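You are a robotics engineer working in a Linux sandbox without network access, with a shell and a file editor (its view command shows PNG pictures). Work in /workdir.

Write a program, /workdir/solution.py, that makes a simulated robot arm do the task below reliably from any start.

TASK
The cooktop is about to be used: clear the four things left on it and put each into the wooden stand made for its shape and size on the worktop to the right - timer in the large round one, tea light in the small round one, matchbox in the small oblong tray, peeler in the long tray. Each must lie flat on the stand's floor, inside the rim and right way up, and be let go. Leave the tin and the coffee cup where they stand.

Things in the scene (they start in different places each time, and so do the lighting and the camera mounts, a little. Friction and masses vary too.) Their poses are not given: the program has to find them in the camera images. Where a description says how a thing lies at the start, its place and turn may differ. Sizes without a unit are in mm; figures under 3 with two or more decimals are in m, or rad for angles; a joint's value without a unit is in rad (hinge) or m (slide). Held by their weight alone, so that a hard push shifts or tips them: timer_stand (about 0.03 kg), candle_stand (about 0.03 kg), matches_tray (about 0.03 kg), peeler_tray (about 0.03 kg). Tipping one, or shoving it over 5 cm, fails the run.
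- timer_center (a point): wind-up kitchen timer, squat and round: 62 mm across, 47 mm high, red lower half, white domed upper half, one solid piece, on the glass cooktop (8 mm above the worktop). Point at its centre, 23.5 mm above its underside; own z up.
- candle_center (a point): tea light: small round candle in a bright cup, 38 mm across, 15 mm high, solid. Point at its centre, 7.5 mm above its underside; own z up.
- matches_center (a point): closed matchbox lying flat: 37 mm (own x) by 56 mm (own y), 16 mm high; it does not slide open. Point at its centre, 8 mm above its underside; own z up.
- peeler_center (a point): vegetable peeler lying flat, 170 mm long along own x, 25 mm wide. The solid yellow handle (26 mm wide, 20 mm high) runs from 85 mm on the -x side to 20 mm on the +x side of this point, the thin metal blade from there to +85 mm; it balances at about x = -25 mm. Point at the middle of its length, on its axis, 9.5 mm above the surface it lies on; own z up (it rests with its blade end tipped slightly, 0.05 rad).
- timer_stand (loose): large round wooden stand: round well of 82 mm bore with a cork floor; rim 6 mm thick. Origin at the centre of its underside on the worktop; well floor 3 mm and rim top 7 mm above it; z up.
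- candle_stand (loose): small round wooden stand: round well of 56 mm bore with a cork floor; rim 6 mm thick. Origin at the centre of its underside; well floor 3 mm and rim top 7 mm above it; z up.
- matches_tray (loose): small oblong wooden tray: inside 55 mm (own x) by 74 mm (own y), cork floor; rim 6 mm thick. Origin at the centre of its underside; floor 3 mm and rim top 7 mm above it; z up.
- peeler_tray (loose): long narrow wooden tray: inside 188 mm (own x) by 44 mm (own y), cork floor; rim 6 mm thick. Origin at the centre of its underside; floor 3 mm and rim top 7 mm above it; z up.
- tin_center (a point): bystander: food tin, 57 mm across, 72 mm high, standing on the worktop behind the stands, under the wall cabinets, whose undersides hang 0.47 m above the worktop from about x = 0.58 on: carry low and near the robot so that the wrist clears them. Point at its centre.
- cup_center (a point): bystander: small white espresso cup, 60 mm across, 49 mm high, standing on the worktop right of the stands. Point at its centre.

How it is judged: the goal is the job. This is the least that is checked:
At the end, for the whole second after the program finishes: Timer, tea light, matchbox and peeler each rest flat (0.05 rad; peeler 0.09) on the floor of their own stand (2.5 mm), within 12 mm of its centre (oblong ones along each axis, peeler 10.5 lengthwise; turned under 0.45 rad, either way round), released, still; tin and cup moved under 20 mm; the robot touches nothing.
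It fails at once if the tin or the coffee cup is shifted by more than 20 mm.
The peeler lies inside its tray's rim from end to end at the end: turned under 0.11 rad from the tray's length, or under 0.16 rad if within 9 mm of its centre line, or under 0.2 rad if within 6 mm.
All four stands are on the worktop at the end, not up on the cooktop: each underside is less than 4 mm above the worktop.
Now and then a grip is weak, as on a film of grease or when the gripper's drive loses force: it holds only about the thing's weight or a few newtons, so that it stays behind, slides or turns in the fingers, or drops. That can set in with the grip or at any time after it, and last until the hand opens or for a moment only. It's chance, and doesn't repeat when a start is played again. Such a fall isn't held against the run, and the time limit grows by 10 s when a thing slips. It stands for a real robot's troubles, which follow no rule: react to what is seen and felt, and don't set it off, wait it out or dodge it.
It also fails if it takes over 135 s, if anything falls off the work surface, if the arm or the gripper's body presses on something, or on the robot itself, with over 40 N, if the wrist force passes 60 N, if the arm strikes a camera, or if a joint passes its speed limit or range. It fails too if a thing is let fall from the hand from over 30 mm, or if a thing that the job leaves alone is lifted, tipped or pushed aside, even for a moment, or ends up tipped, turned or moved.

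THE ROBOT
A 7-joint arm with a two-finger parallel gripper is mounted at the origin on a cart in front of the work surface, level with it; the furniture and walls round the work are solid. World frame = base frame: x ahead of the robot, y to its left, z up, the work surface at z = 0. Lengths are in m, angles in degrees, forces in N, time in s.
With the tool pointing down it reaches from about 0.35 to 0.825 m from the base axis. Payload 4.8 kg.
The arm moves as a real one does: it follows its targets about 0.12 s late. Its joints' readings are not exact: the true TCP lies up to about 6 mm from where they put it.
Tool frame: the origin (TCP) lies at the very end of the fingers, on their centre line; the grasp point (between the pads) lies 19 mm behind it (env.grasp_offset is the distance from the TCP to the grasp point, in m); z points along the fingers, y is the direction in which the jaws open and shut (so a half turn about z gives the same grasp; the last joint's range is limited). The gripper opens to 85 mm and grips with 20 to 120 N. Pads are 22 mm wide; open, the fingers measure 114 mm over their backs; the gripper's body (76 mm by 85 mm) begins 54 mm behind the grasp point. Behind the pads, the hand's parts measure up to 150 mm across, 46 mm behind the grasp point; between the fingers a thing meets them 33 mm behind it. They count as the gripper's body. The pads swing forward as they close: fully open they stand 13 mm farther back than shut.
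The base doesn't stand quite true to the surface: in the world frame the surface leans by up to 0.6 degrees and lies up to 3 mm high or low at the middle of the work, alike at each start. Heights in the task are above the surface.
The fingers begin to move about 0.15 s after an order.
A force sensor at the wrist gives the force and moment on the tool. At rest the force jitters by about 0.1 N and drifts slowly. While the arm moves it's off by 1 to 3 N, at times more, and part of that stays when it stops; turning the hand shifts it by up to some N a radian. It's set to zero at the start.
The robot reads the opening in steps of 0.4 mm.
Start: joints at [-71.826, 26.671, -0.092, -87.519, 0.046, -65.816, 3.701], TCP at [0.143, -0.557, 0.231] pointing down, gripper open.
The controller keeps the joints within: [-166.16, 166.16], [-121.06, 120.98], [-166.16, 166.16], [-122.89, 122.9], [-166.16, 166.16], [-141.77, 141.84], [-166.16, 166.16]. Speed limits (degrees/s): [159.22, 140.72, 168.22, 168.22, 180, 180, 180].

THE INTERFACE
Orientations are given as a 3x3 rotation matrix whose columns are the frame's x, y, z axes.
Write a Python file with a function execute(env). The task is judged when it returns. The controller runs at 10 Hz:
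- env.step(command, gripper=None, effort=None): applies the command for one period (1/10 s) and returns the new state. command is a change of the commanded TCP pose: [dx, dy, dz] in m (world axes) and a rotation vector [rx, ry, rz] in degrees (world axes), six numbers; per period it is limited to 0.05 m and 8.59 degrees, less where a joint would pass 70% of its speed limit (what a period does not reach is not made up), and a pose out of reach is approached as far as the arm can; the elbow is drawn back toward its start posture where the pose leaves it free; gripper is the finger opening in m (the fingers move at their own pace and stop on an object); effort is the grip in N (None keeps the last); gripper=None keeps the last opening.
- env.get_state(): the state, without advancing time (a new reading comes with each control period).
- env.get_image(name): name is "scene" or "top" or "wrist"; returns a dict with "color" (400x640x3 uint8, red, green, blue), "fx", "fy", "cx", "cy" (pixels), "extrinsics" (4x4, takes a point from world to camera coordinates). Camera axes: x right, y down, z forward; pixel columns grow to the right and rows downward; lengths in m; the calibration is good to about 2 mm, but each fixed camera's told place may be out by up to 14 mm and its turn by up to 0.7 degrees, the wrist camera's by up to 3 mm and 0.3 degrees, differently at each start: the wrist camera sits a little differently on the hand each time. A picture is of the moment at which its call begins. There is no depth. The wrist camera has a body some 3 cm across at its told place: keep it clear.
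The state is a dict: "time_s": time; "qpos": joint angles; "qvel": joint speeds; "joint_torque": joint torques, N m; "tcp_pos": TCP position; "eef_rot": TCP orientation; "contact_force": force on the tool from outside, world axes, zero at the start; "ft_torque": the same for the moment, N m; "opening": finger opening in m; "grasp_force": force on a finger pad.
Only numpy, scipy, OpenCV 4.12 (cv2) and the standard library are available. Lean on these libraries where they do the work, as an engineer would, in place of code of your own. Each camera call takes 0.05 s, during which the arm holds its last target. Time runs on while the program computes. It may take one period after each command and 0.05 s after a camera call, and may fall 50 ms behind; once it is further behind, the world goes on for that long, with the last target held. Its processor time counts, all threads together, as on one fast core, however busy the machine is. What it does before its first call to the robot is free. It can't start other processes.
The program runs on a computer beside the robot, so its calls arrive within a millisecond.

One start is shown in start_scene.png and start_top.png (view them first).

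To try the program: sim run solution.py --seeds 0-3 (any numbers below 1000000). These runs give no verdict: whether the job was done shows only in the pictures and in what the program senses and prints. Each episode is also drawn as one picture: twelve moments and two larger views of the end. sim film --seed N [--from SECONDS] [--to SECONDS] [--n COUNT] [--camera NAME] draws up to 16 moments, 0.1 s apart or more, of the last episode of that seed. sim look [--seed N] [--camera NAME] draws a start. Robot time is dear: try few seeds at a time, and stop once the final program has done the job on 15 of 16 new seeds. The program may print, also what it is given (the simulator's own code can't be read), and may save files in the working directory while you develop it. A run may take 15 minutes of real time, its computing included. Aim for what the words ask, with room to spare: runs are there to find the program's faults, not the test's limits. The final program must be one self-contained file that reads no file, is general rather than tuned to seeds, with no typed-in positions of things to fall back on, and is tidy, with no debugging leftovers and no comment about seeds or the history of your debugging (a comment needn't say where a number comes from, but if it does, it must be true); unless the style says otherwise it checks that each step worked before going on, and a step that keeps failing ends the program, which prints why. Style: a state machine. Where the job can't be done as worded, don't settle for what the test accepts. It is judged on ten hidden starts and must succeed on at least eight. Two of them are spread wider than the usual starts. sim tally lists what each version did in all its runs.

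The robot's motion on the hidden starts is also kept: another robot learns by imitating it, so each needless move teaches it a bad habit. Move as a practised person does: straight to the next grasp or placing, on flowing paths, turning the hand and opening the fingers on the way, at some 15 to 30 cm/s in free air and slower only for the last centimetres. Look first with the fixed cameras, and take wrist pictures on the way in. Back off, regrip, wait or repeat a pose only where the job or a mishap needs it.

View /workdir/start_scene.png

View /workdir/start_top.png

```bash
cd /workdir; ls -la; sim --help; sim run --help; sim look --help; sim film --help; nproc; python3 -c "import cv2,scipy,numpy;print(cv2.__version__,scipy.__version__,numpy.__version__)"; python3 -c "import matplotlib"
```

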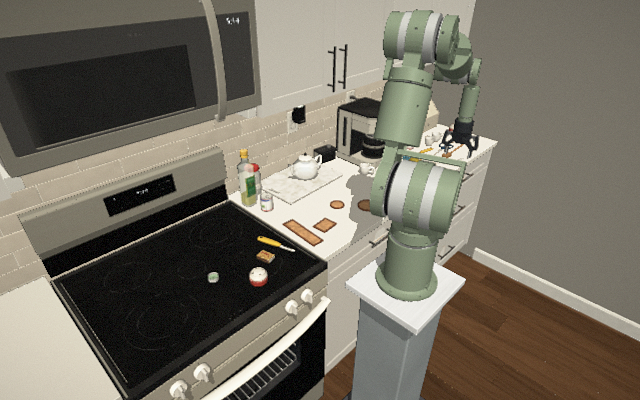

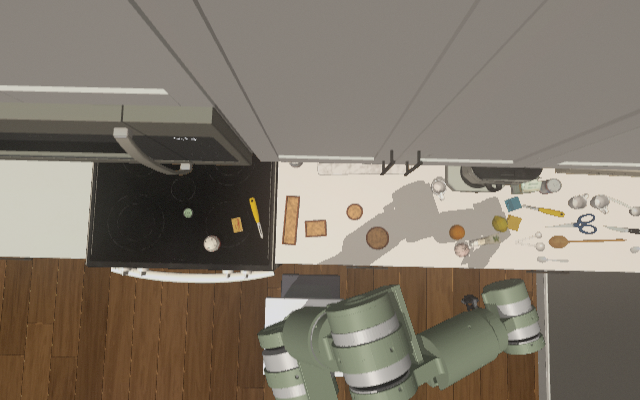

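```text
total 780
drwxr-xr-x  3 agent agent   4096 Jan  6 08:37 .
drwxr-xr-x 23 root  root    4096 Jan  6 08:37 ..
drwxr-xr-x  2 agent agent   4096 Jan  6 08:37 pics
-rw-r--r--  1 agent agent 460078 Jan  1  1970 start_scene.png
-rw-r--r--  1 agent agent 319521 Jan  1  1970 start_top.png
usage: sim [-h] {run,look,film,tally} ...

positional arguments:
  {run,look,film,tally}

options:
  -h, --help            show this help message and exit
usage: sim run [-h] [--seeds SEEDS] [--film] program

positional arguments:
  program

options:
  -h, --help     show this help message and exit
  --seeds SEEDS
  --film
usage: sim look [-h] [--seed SEED] [--camera CAMERA]

options:
  -h, --help       show this help message and exit
  --seed SEED
  --camera CAMERA
usage: sim film [-h] [--seed SEED] [--from START] [--to STOP] [--n N]
                [--camera CAMERA]

options:
  -h, --help       show this help message and exit
  --seed SEED
  --from START
  --to STOP
  --n N
  --camera CAMERA
4
4.12.0 1.16.1 2.3.5
Traceback (most recent call last):
  File "<string>", line 1, in <module>
    import matplotlib
ModuleNotFoundError: No module named 'matplotlib'
```

```bash
cd /workdir; sim tally; for s in 1 2 3; do sim look --seed $s --camera top; done; sim look --seed 1 --camera wrist; sim look --seed 1; ls pics
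```

```text
no runs yet
picture: /workdir/pics/look_1.png
picture: /workdir/pics/look_2.png
picture: /workdir/pics/look_3.png
picture: /workdir/pics/look_4.png
picture: /workdir/pics/look_5.png
look_1.png
look_2.png
look_3.png
look_4.png
look_5.png
```

View /workdir/pics/look_1.png

View /workdir/pics/look_2.png

View /workdir/pics/look_3.png

View /workdir/pics/look_4.png

View /workdir/pics/look_5.png

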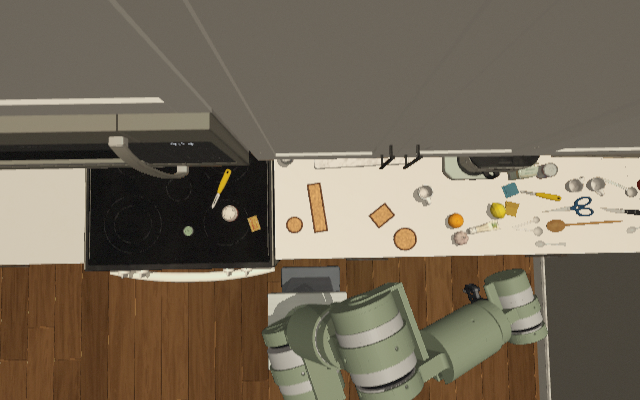

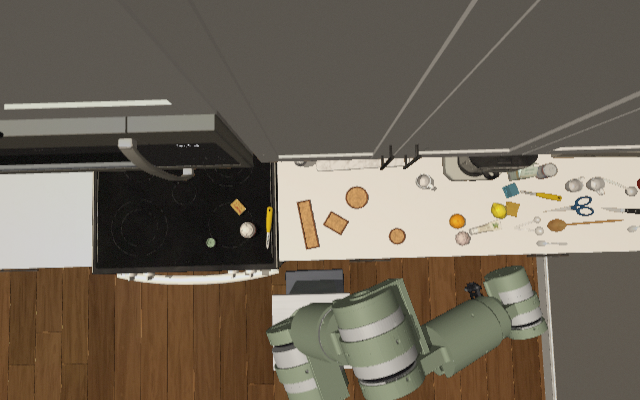

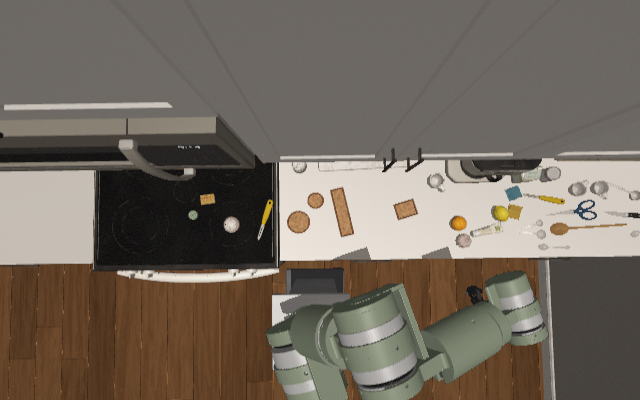

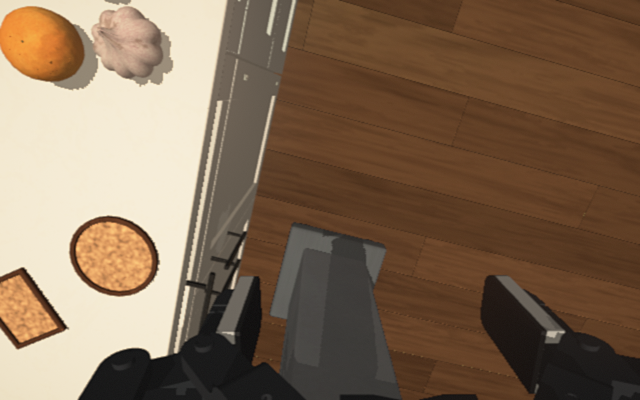

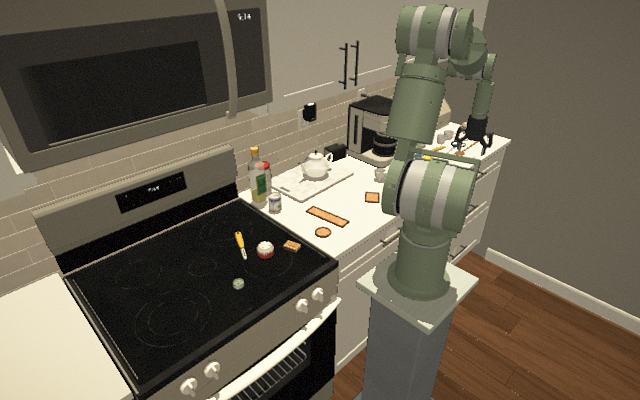

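```bash
cd /workdir; mkdir -p dev data; cat > dev/probe0.py <<'E'
import numpy as np, pickle, os, time
def execute(env):
    s=env.get_state()
    d={n:env.get_image(n) for n in ("top","scene","wrist")}
    d['state']=s
    np.set_printoptions(precision=4,suppress=True)
    k=len([f for f in os.listdir('/workdir/data') if f.startswith('start')])
    name='/workdir/data/start_%d.pkl'%(abs(hash(d['top']['extrinsics'].tobytes()))%100000)
    pickle.dump(d,open(name,'wb'))
    print(name, env.grasp_offset, [a for a in dir(env) if not a.startswith('_')])
    for n in ("top","scene","wrist"):
        T=np.linalg.inv(d[n]['extrinsics'])
        if n=='wrist':
            H=np.eye(4);H[:3,:3]=s['eef_rot'];H[:3,3]=s['tcp_pos'];T=np.linalg.inv(H)@T
        print(n,d[n]['fx'],d[n]['fy'],d[n]['cx'],d[n]['cy'],T[:3].tolist() if 0 else T[:3])
    print(s)
E
sim run dev/probe0.py --seeds 0-1; ls data
```

```text
seed 0: ran (1.45 s)
  peaks (forces smoothed over 0.04 s; joint_speed as a share of its limit): {'wrist_N': 0.03, 'joint_speed': 0.0}
  printed:
    /workdir/data/start_30180.pkl 0.0187 ['PlanningError', 'get_image', 'get_state', 'grasp_offset', 'step']
    top 386.82709575524206 386.82709575524206 319.4907790065061 205.967023594685 [[-0.003  -0.9971  0.076   0.411 ]
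     [-1.      0.0034  0.005  -0.0405]
     [-0.0053 -0.076  -0.9971  1.5734]]
    scene 395.3963439186646 395.3963439186646 318.23832584089183 204.74302880650734 [[-0.7252 -0.3588  0.5877 -0.5101]
     [-0.6877  0.4181 -0.5935  0.934 ]
     [-0.0328 -0.8346 -0.5499  0.9693]]
    wrist 377.2013926631476 377.2013926631476 319.8264151178793 205.49725341146362 [[-0.0001 -0.9558 -0.2939  0.0753]
     [ 1.     -0.0002  0.0005 -0.0211]
     [-0.0006 -0.2939  0.9558 -0.1414]]
    {'time_s': 0.0, 'qpos': array([-71.8255,  26.7124,  -0.0872, -87.5589,   0.0494, -65.816 ,
             3.7015]), 'qvel': array([-0.2086, -0.0839, -0.1716, -0.0178,  0.104 ,  0.341 ,  0.0195]), 'joint_torque': array([ -0.7019, -96.5706,  -4.7346,  38.1322,  -1.2253,   0.0095,
             0.0151]), 'tcp_pos': array([ 0.1427, -0.5565,  0.2306]), 'eef_rot': array([[ 0.2483, -0.9687, -0.0004],
           [-0.9687, -0.2483,  0.0015],
           [-0.0015, -0.    , -1.    ]]), 'contact_force': array([0., 0., 0.]), 'ft_torque': array([-0.0019, -0.0012, -0.0028]), 'grasp_force': 0.0, 'opening': 0.08523800000000001}
seed 1: ran (1.45 s)
  peaks (forces smoothed over 0.04 s; joint_speed as a share of its limit): {'wrist_N': 0.03, 'joint_speed': 0.0}
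  printed:
    /workdir/data/start_93106.pkl 0.0187 ['PlanningError', 'get_image', 'get_state', 'grasp_offset', 'step']
    top 386.82709575524206 386.82709575524206 319.4907790065061 205.967023594685 [[-0.019  -0.9983  0.0555  0.401 ]
     [-0.9998  0.0194  0.0061 -0.0481]
     [-0.0071 -0.0553 -0.9984  1.5625]]
    scene 395.3963439186646 395.3963439186646 318.23832584089183 204.74302880650734 [[-0.6984 -0.3802  0.6064 -0.4904]
     [-0.7155  0.391  -0.5789  0.9547]
     [-0.017  -0.8382 -0.5451  0.9646]]
    wrist 377.2013926631476 377.2013926631476 319.8264151178793 205.49725341146362 [[-0.0001 -0.9558 -0.2939  0.0753]
     [ 1.     -0.0002  0.0005 -0.0212]
     [-0.0006 -0.2939  0.9558 -0.1414]]
    {'time_s': 0.0, 'qpos': array([-71.8254,  26.7125,  -0.0874, -87.559 ,   0.0494, -65.8156,
             3.7012]), 'qvel': array([-0.1787, -0.008 ,  0.2182,  0.1589,  0.1297,  0.1859,  0.0781]), 'joint_torque': array([ -0.6997, -96.5543,  -4.7267,  38.1517,  -1.2107,   0.0158,
             0.0149]), 'tcp_pos': array([ 0.1427, -0.5565,  0.2306]), 'eef_rot': array([[ 0.2483, -0.9687, -0.0004],
           [-0.9687, -0.2483,  0.0015],
           [-0.0015, -0.    , -1.    ]]), 'contact_force': array([0., 0., 0.]), 'ft_torque': array([ 0.0028, -0.0064,  0.0019]), 'grasp_force': 0.0, 'opening': 0.08523800000000001}
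2 run
start_30180.pkl
start_93106.pkl
```

```bash
cd /workdir; cat > dev/v.py <<'E'
import pickle,cv2,numpy as np
d=pickle.load(open('data/start_93106.pkl','rb'))
def up(n,x0,y0,x1,y1,k,f):
    im=d[n]['color'][y0:y1,x0:x1,::-1]; cv2.imwrite(f,cv2.resize(im,None,fx=k,fy=k,interpolation=cv2.INTER_CUBIC))
up('top',80,100,480,290,4,'pics/a.png')
up('scene',150,0,520,330,3,'pics/b.png')
E
python3 dev/v.py
```

View /workdir/pics/a.png

View /workdir/pics/b.png

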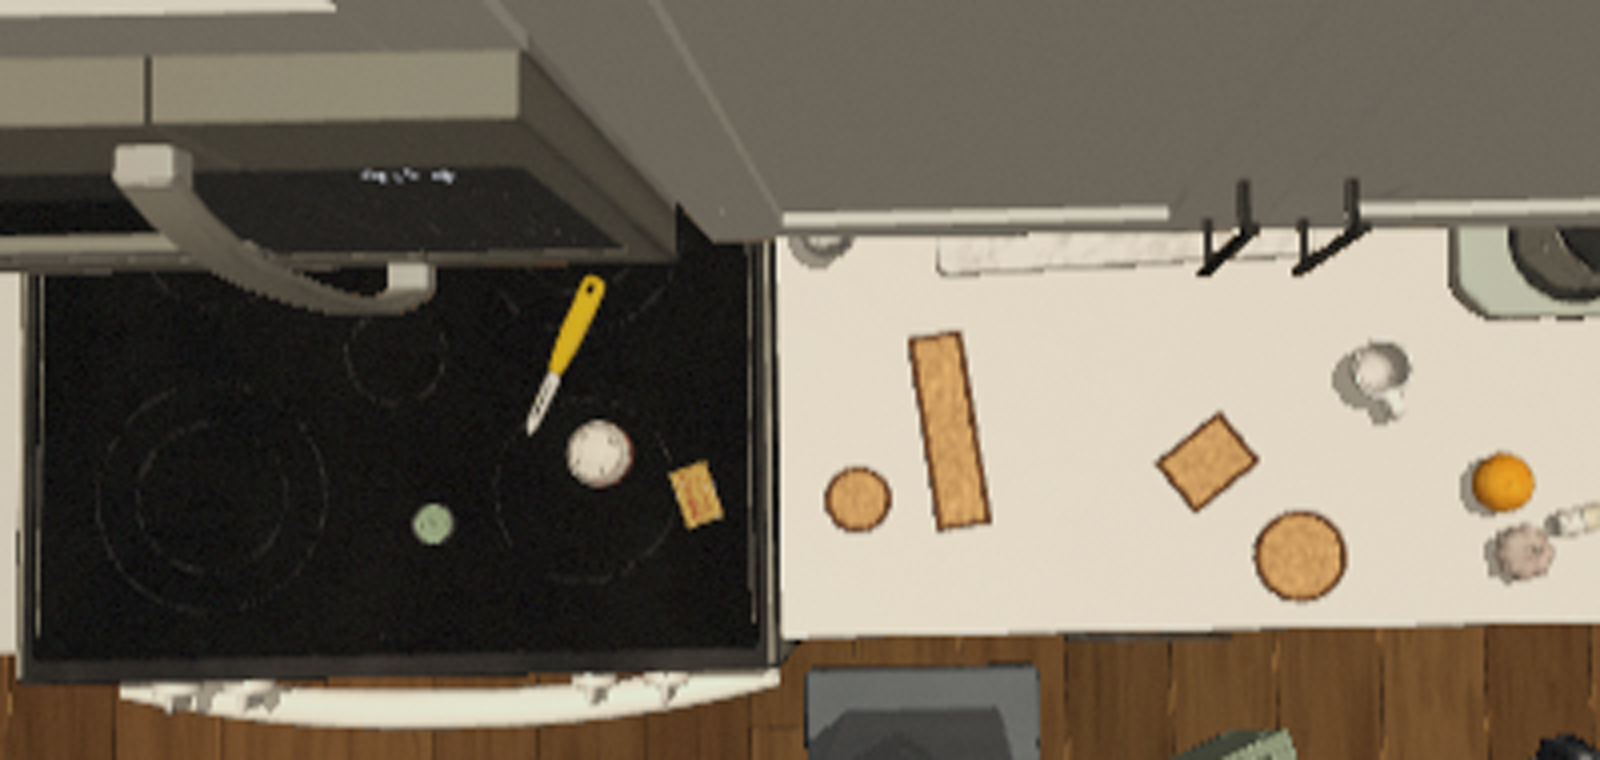

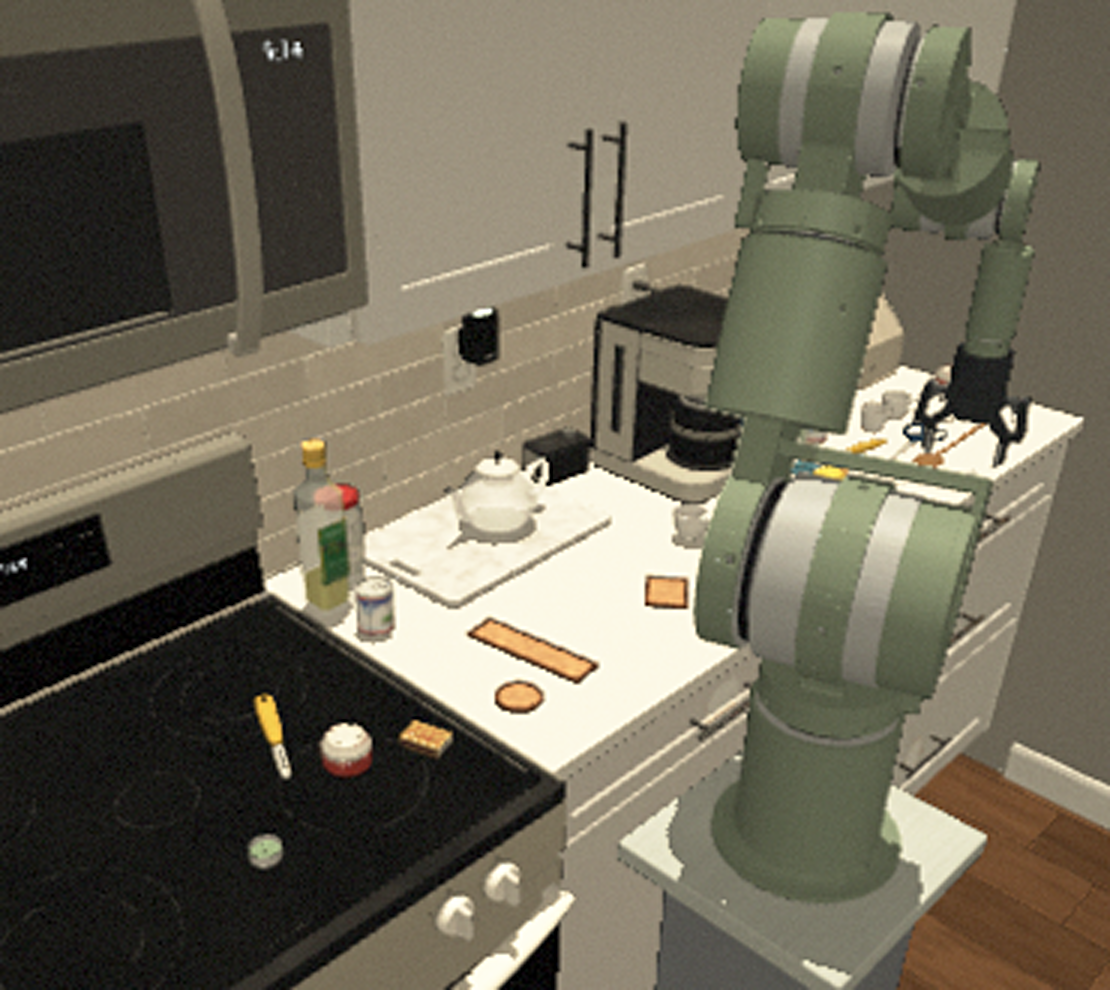

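```bash
cd /workdir; cat > dev/t.py <<'E'
import pickle,cv2,numpy as np
np.set_printoptions(precision=3,suppress=True)
d=pickle.load(open('data/start_93106.pkl','rb'))
def ray(n,u,v):
    c=d[n];T=np.linalg.inv(c['extrinsics']);r=T[:3,:3]@[(u-c['cx'])/c['fx'],(v-c['cy'])/c['fy'],1];return T[:3,3],r/np.linalg.norm(r)
A=lambda u,v:ray('top',80+u/4-.5,100+v/4-.5)
B=lambda u,v:ray('scene',150+u/3-.5,v/3-.5)
def tri(*rs):
    M=sum(np.eye(3)-np.outer(r,r) for o,r in rs);b=sum((np.eye(3)-np.outer(r,r))@o for o,r in rs);p=np.linalg.solve(M,b)
    return p,[round(np.linalg.norm(np.cross(p-o,r)),3) for o,r in rs]
print('mw corner',tri(A(678,258),B(368,303)))
print('mw handle bottom',tri(A(410,285),B(245,350)))
print('cab handle',tri(A(1203,273),B(586,266)),tri(A(1297,273),B(618,257)))
print('timer',tri(A(600,453),B(346,740)))
print('candle',tri(A(433,523),B(265,847)))
print('match',tri(A(696,494),B(427,735)))
print('peel',tri(A(595,280),B(264,697)),tri(A(530,433),B(287,777)))
print('stand',tri(A(858,498),B(519,696)))
print('tin',tri(A(820,245),B(375,590)))
print('cup',tri(A(1380,368),B(690,510)))
print('wrist',tri(ray('top',515,300),B(1000,195)))
for nm,(u,v) in dict(c1=(20,680),c2=(778,665),c3=(775,240),w=(1500,625),orange=(1503,483),board=(940,272),coffee=(1490,318)).items():
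    o,r=A(u,v);print(nm,o-r*o[2]/r[2])
E
python3 dev/t.py; cat > dev/probe1.py <<'E'
import numpy as np, pickle
def execute(env):
    d={n:env.get_image(n) for n in ("top","scene")}
    pickle.dump(d,open('/workdir/data/s_%d.pkl'%(abs(hash(d['top']['extrinsics'].tobytes()))%100000),'wb'))
E
for s in 4 5 6 7 8 9 10 11 12 13 14 15; do sim look --seed $s --camera top; done
```

```text
mw corner (array([0.575, 0.146, 0.529]), [np.float64(0.0), np.float64(0.0)])
mw handle bottom (array([0.559, 0.326, 0.527]), [np.float64(0.003), np.float64(0.003)])
cab handle (array([ 0.564, -0.212,  0.495]), [np.float64(0.001), np.float64(0.001)]) (array([ 0.563, -0.277,  0.493]), [np.float64(0.002), np.float64(0.002)])
timer (array([0.466, 0.315, 0.051]), [np.float64(0.001), np.float64(0.001)])
candle (array([0.4  , 0.484, 0.034]), [np.float64(0.0), np.float64(0.0)])
match (array([0.423, 0.224, 0.031]), [np.float64(0.0), np.float64(0.0)])
peel (array([0.638, 0.322, 0.03 ]), [np.float64(0.001), np.float64(0.001)]) (array([0.488, 0.391, 0.025]), [np.float64(0.001), np.float64(0.001)])
stand (array([0.418, 0.066, 0.01 ]), [np.float64(0.001), np.float64(0.001)])
tin (array([0.665, 0.098, 0.083]), [np.float64(0.007), np.float64(0.007)])
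cup (array([ 0.536, -0.449,  0.05 ]), [np.float64(0.003), np.float64(0.003)])
wrist (array([ 0.193, -0.539,  0.58 ]), [np.float64(0.02), np.float64(0.02)])
c1 [0.25  0.912 0.   ]
c2 [0.251 0.149 0.   ]
c3 [0.681 0.146 0.   ]
w [ 0.278 -0.576  0.   ]
orange [ 0.42  -0.584  0.   ]
board [ 0.645 -0.021  0.   ]
coffee [ 0.587 -0.577  0.   ]
picture: /workdir/pics/look_6.png
picture: /workdir/pics/look_7.png
picture: /workdir/pics/look_8.png
picture: /workdir/pics/look_9.png
picture: /workdir/pics/look_10.png
picture: /workdir/pics/look_11.png
picture: /workdir/pics/look_12.png
picture: /workdir/pics/look_13.png
picture: /workdir/pics/look_14.png
picture: /workdir/pics/look_15.png
picture: /workdir/pics/look_16.png
picture: /workdir/pics/look_17.png
```

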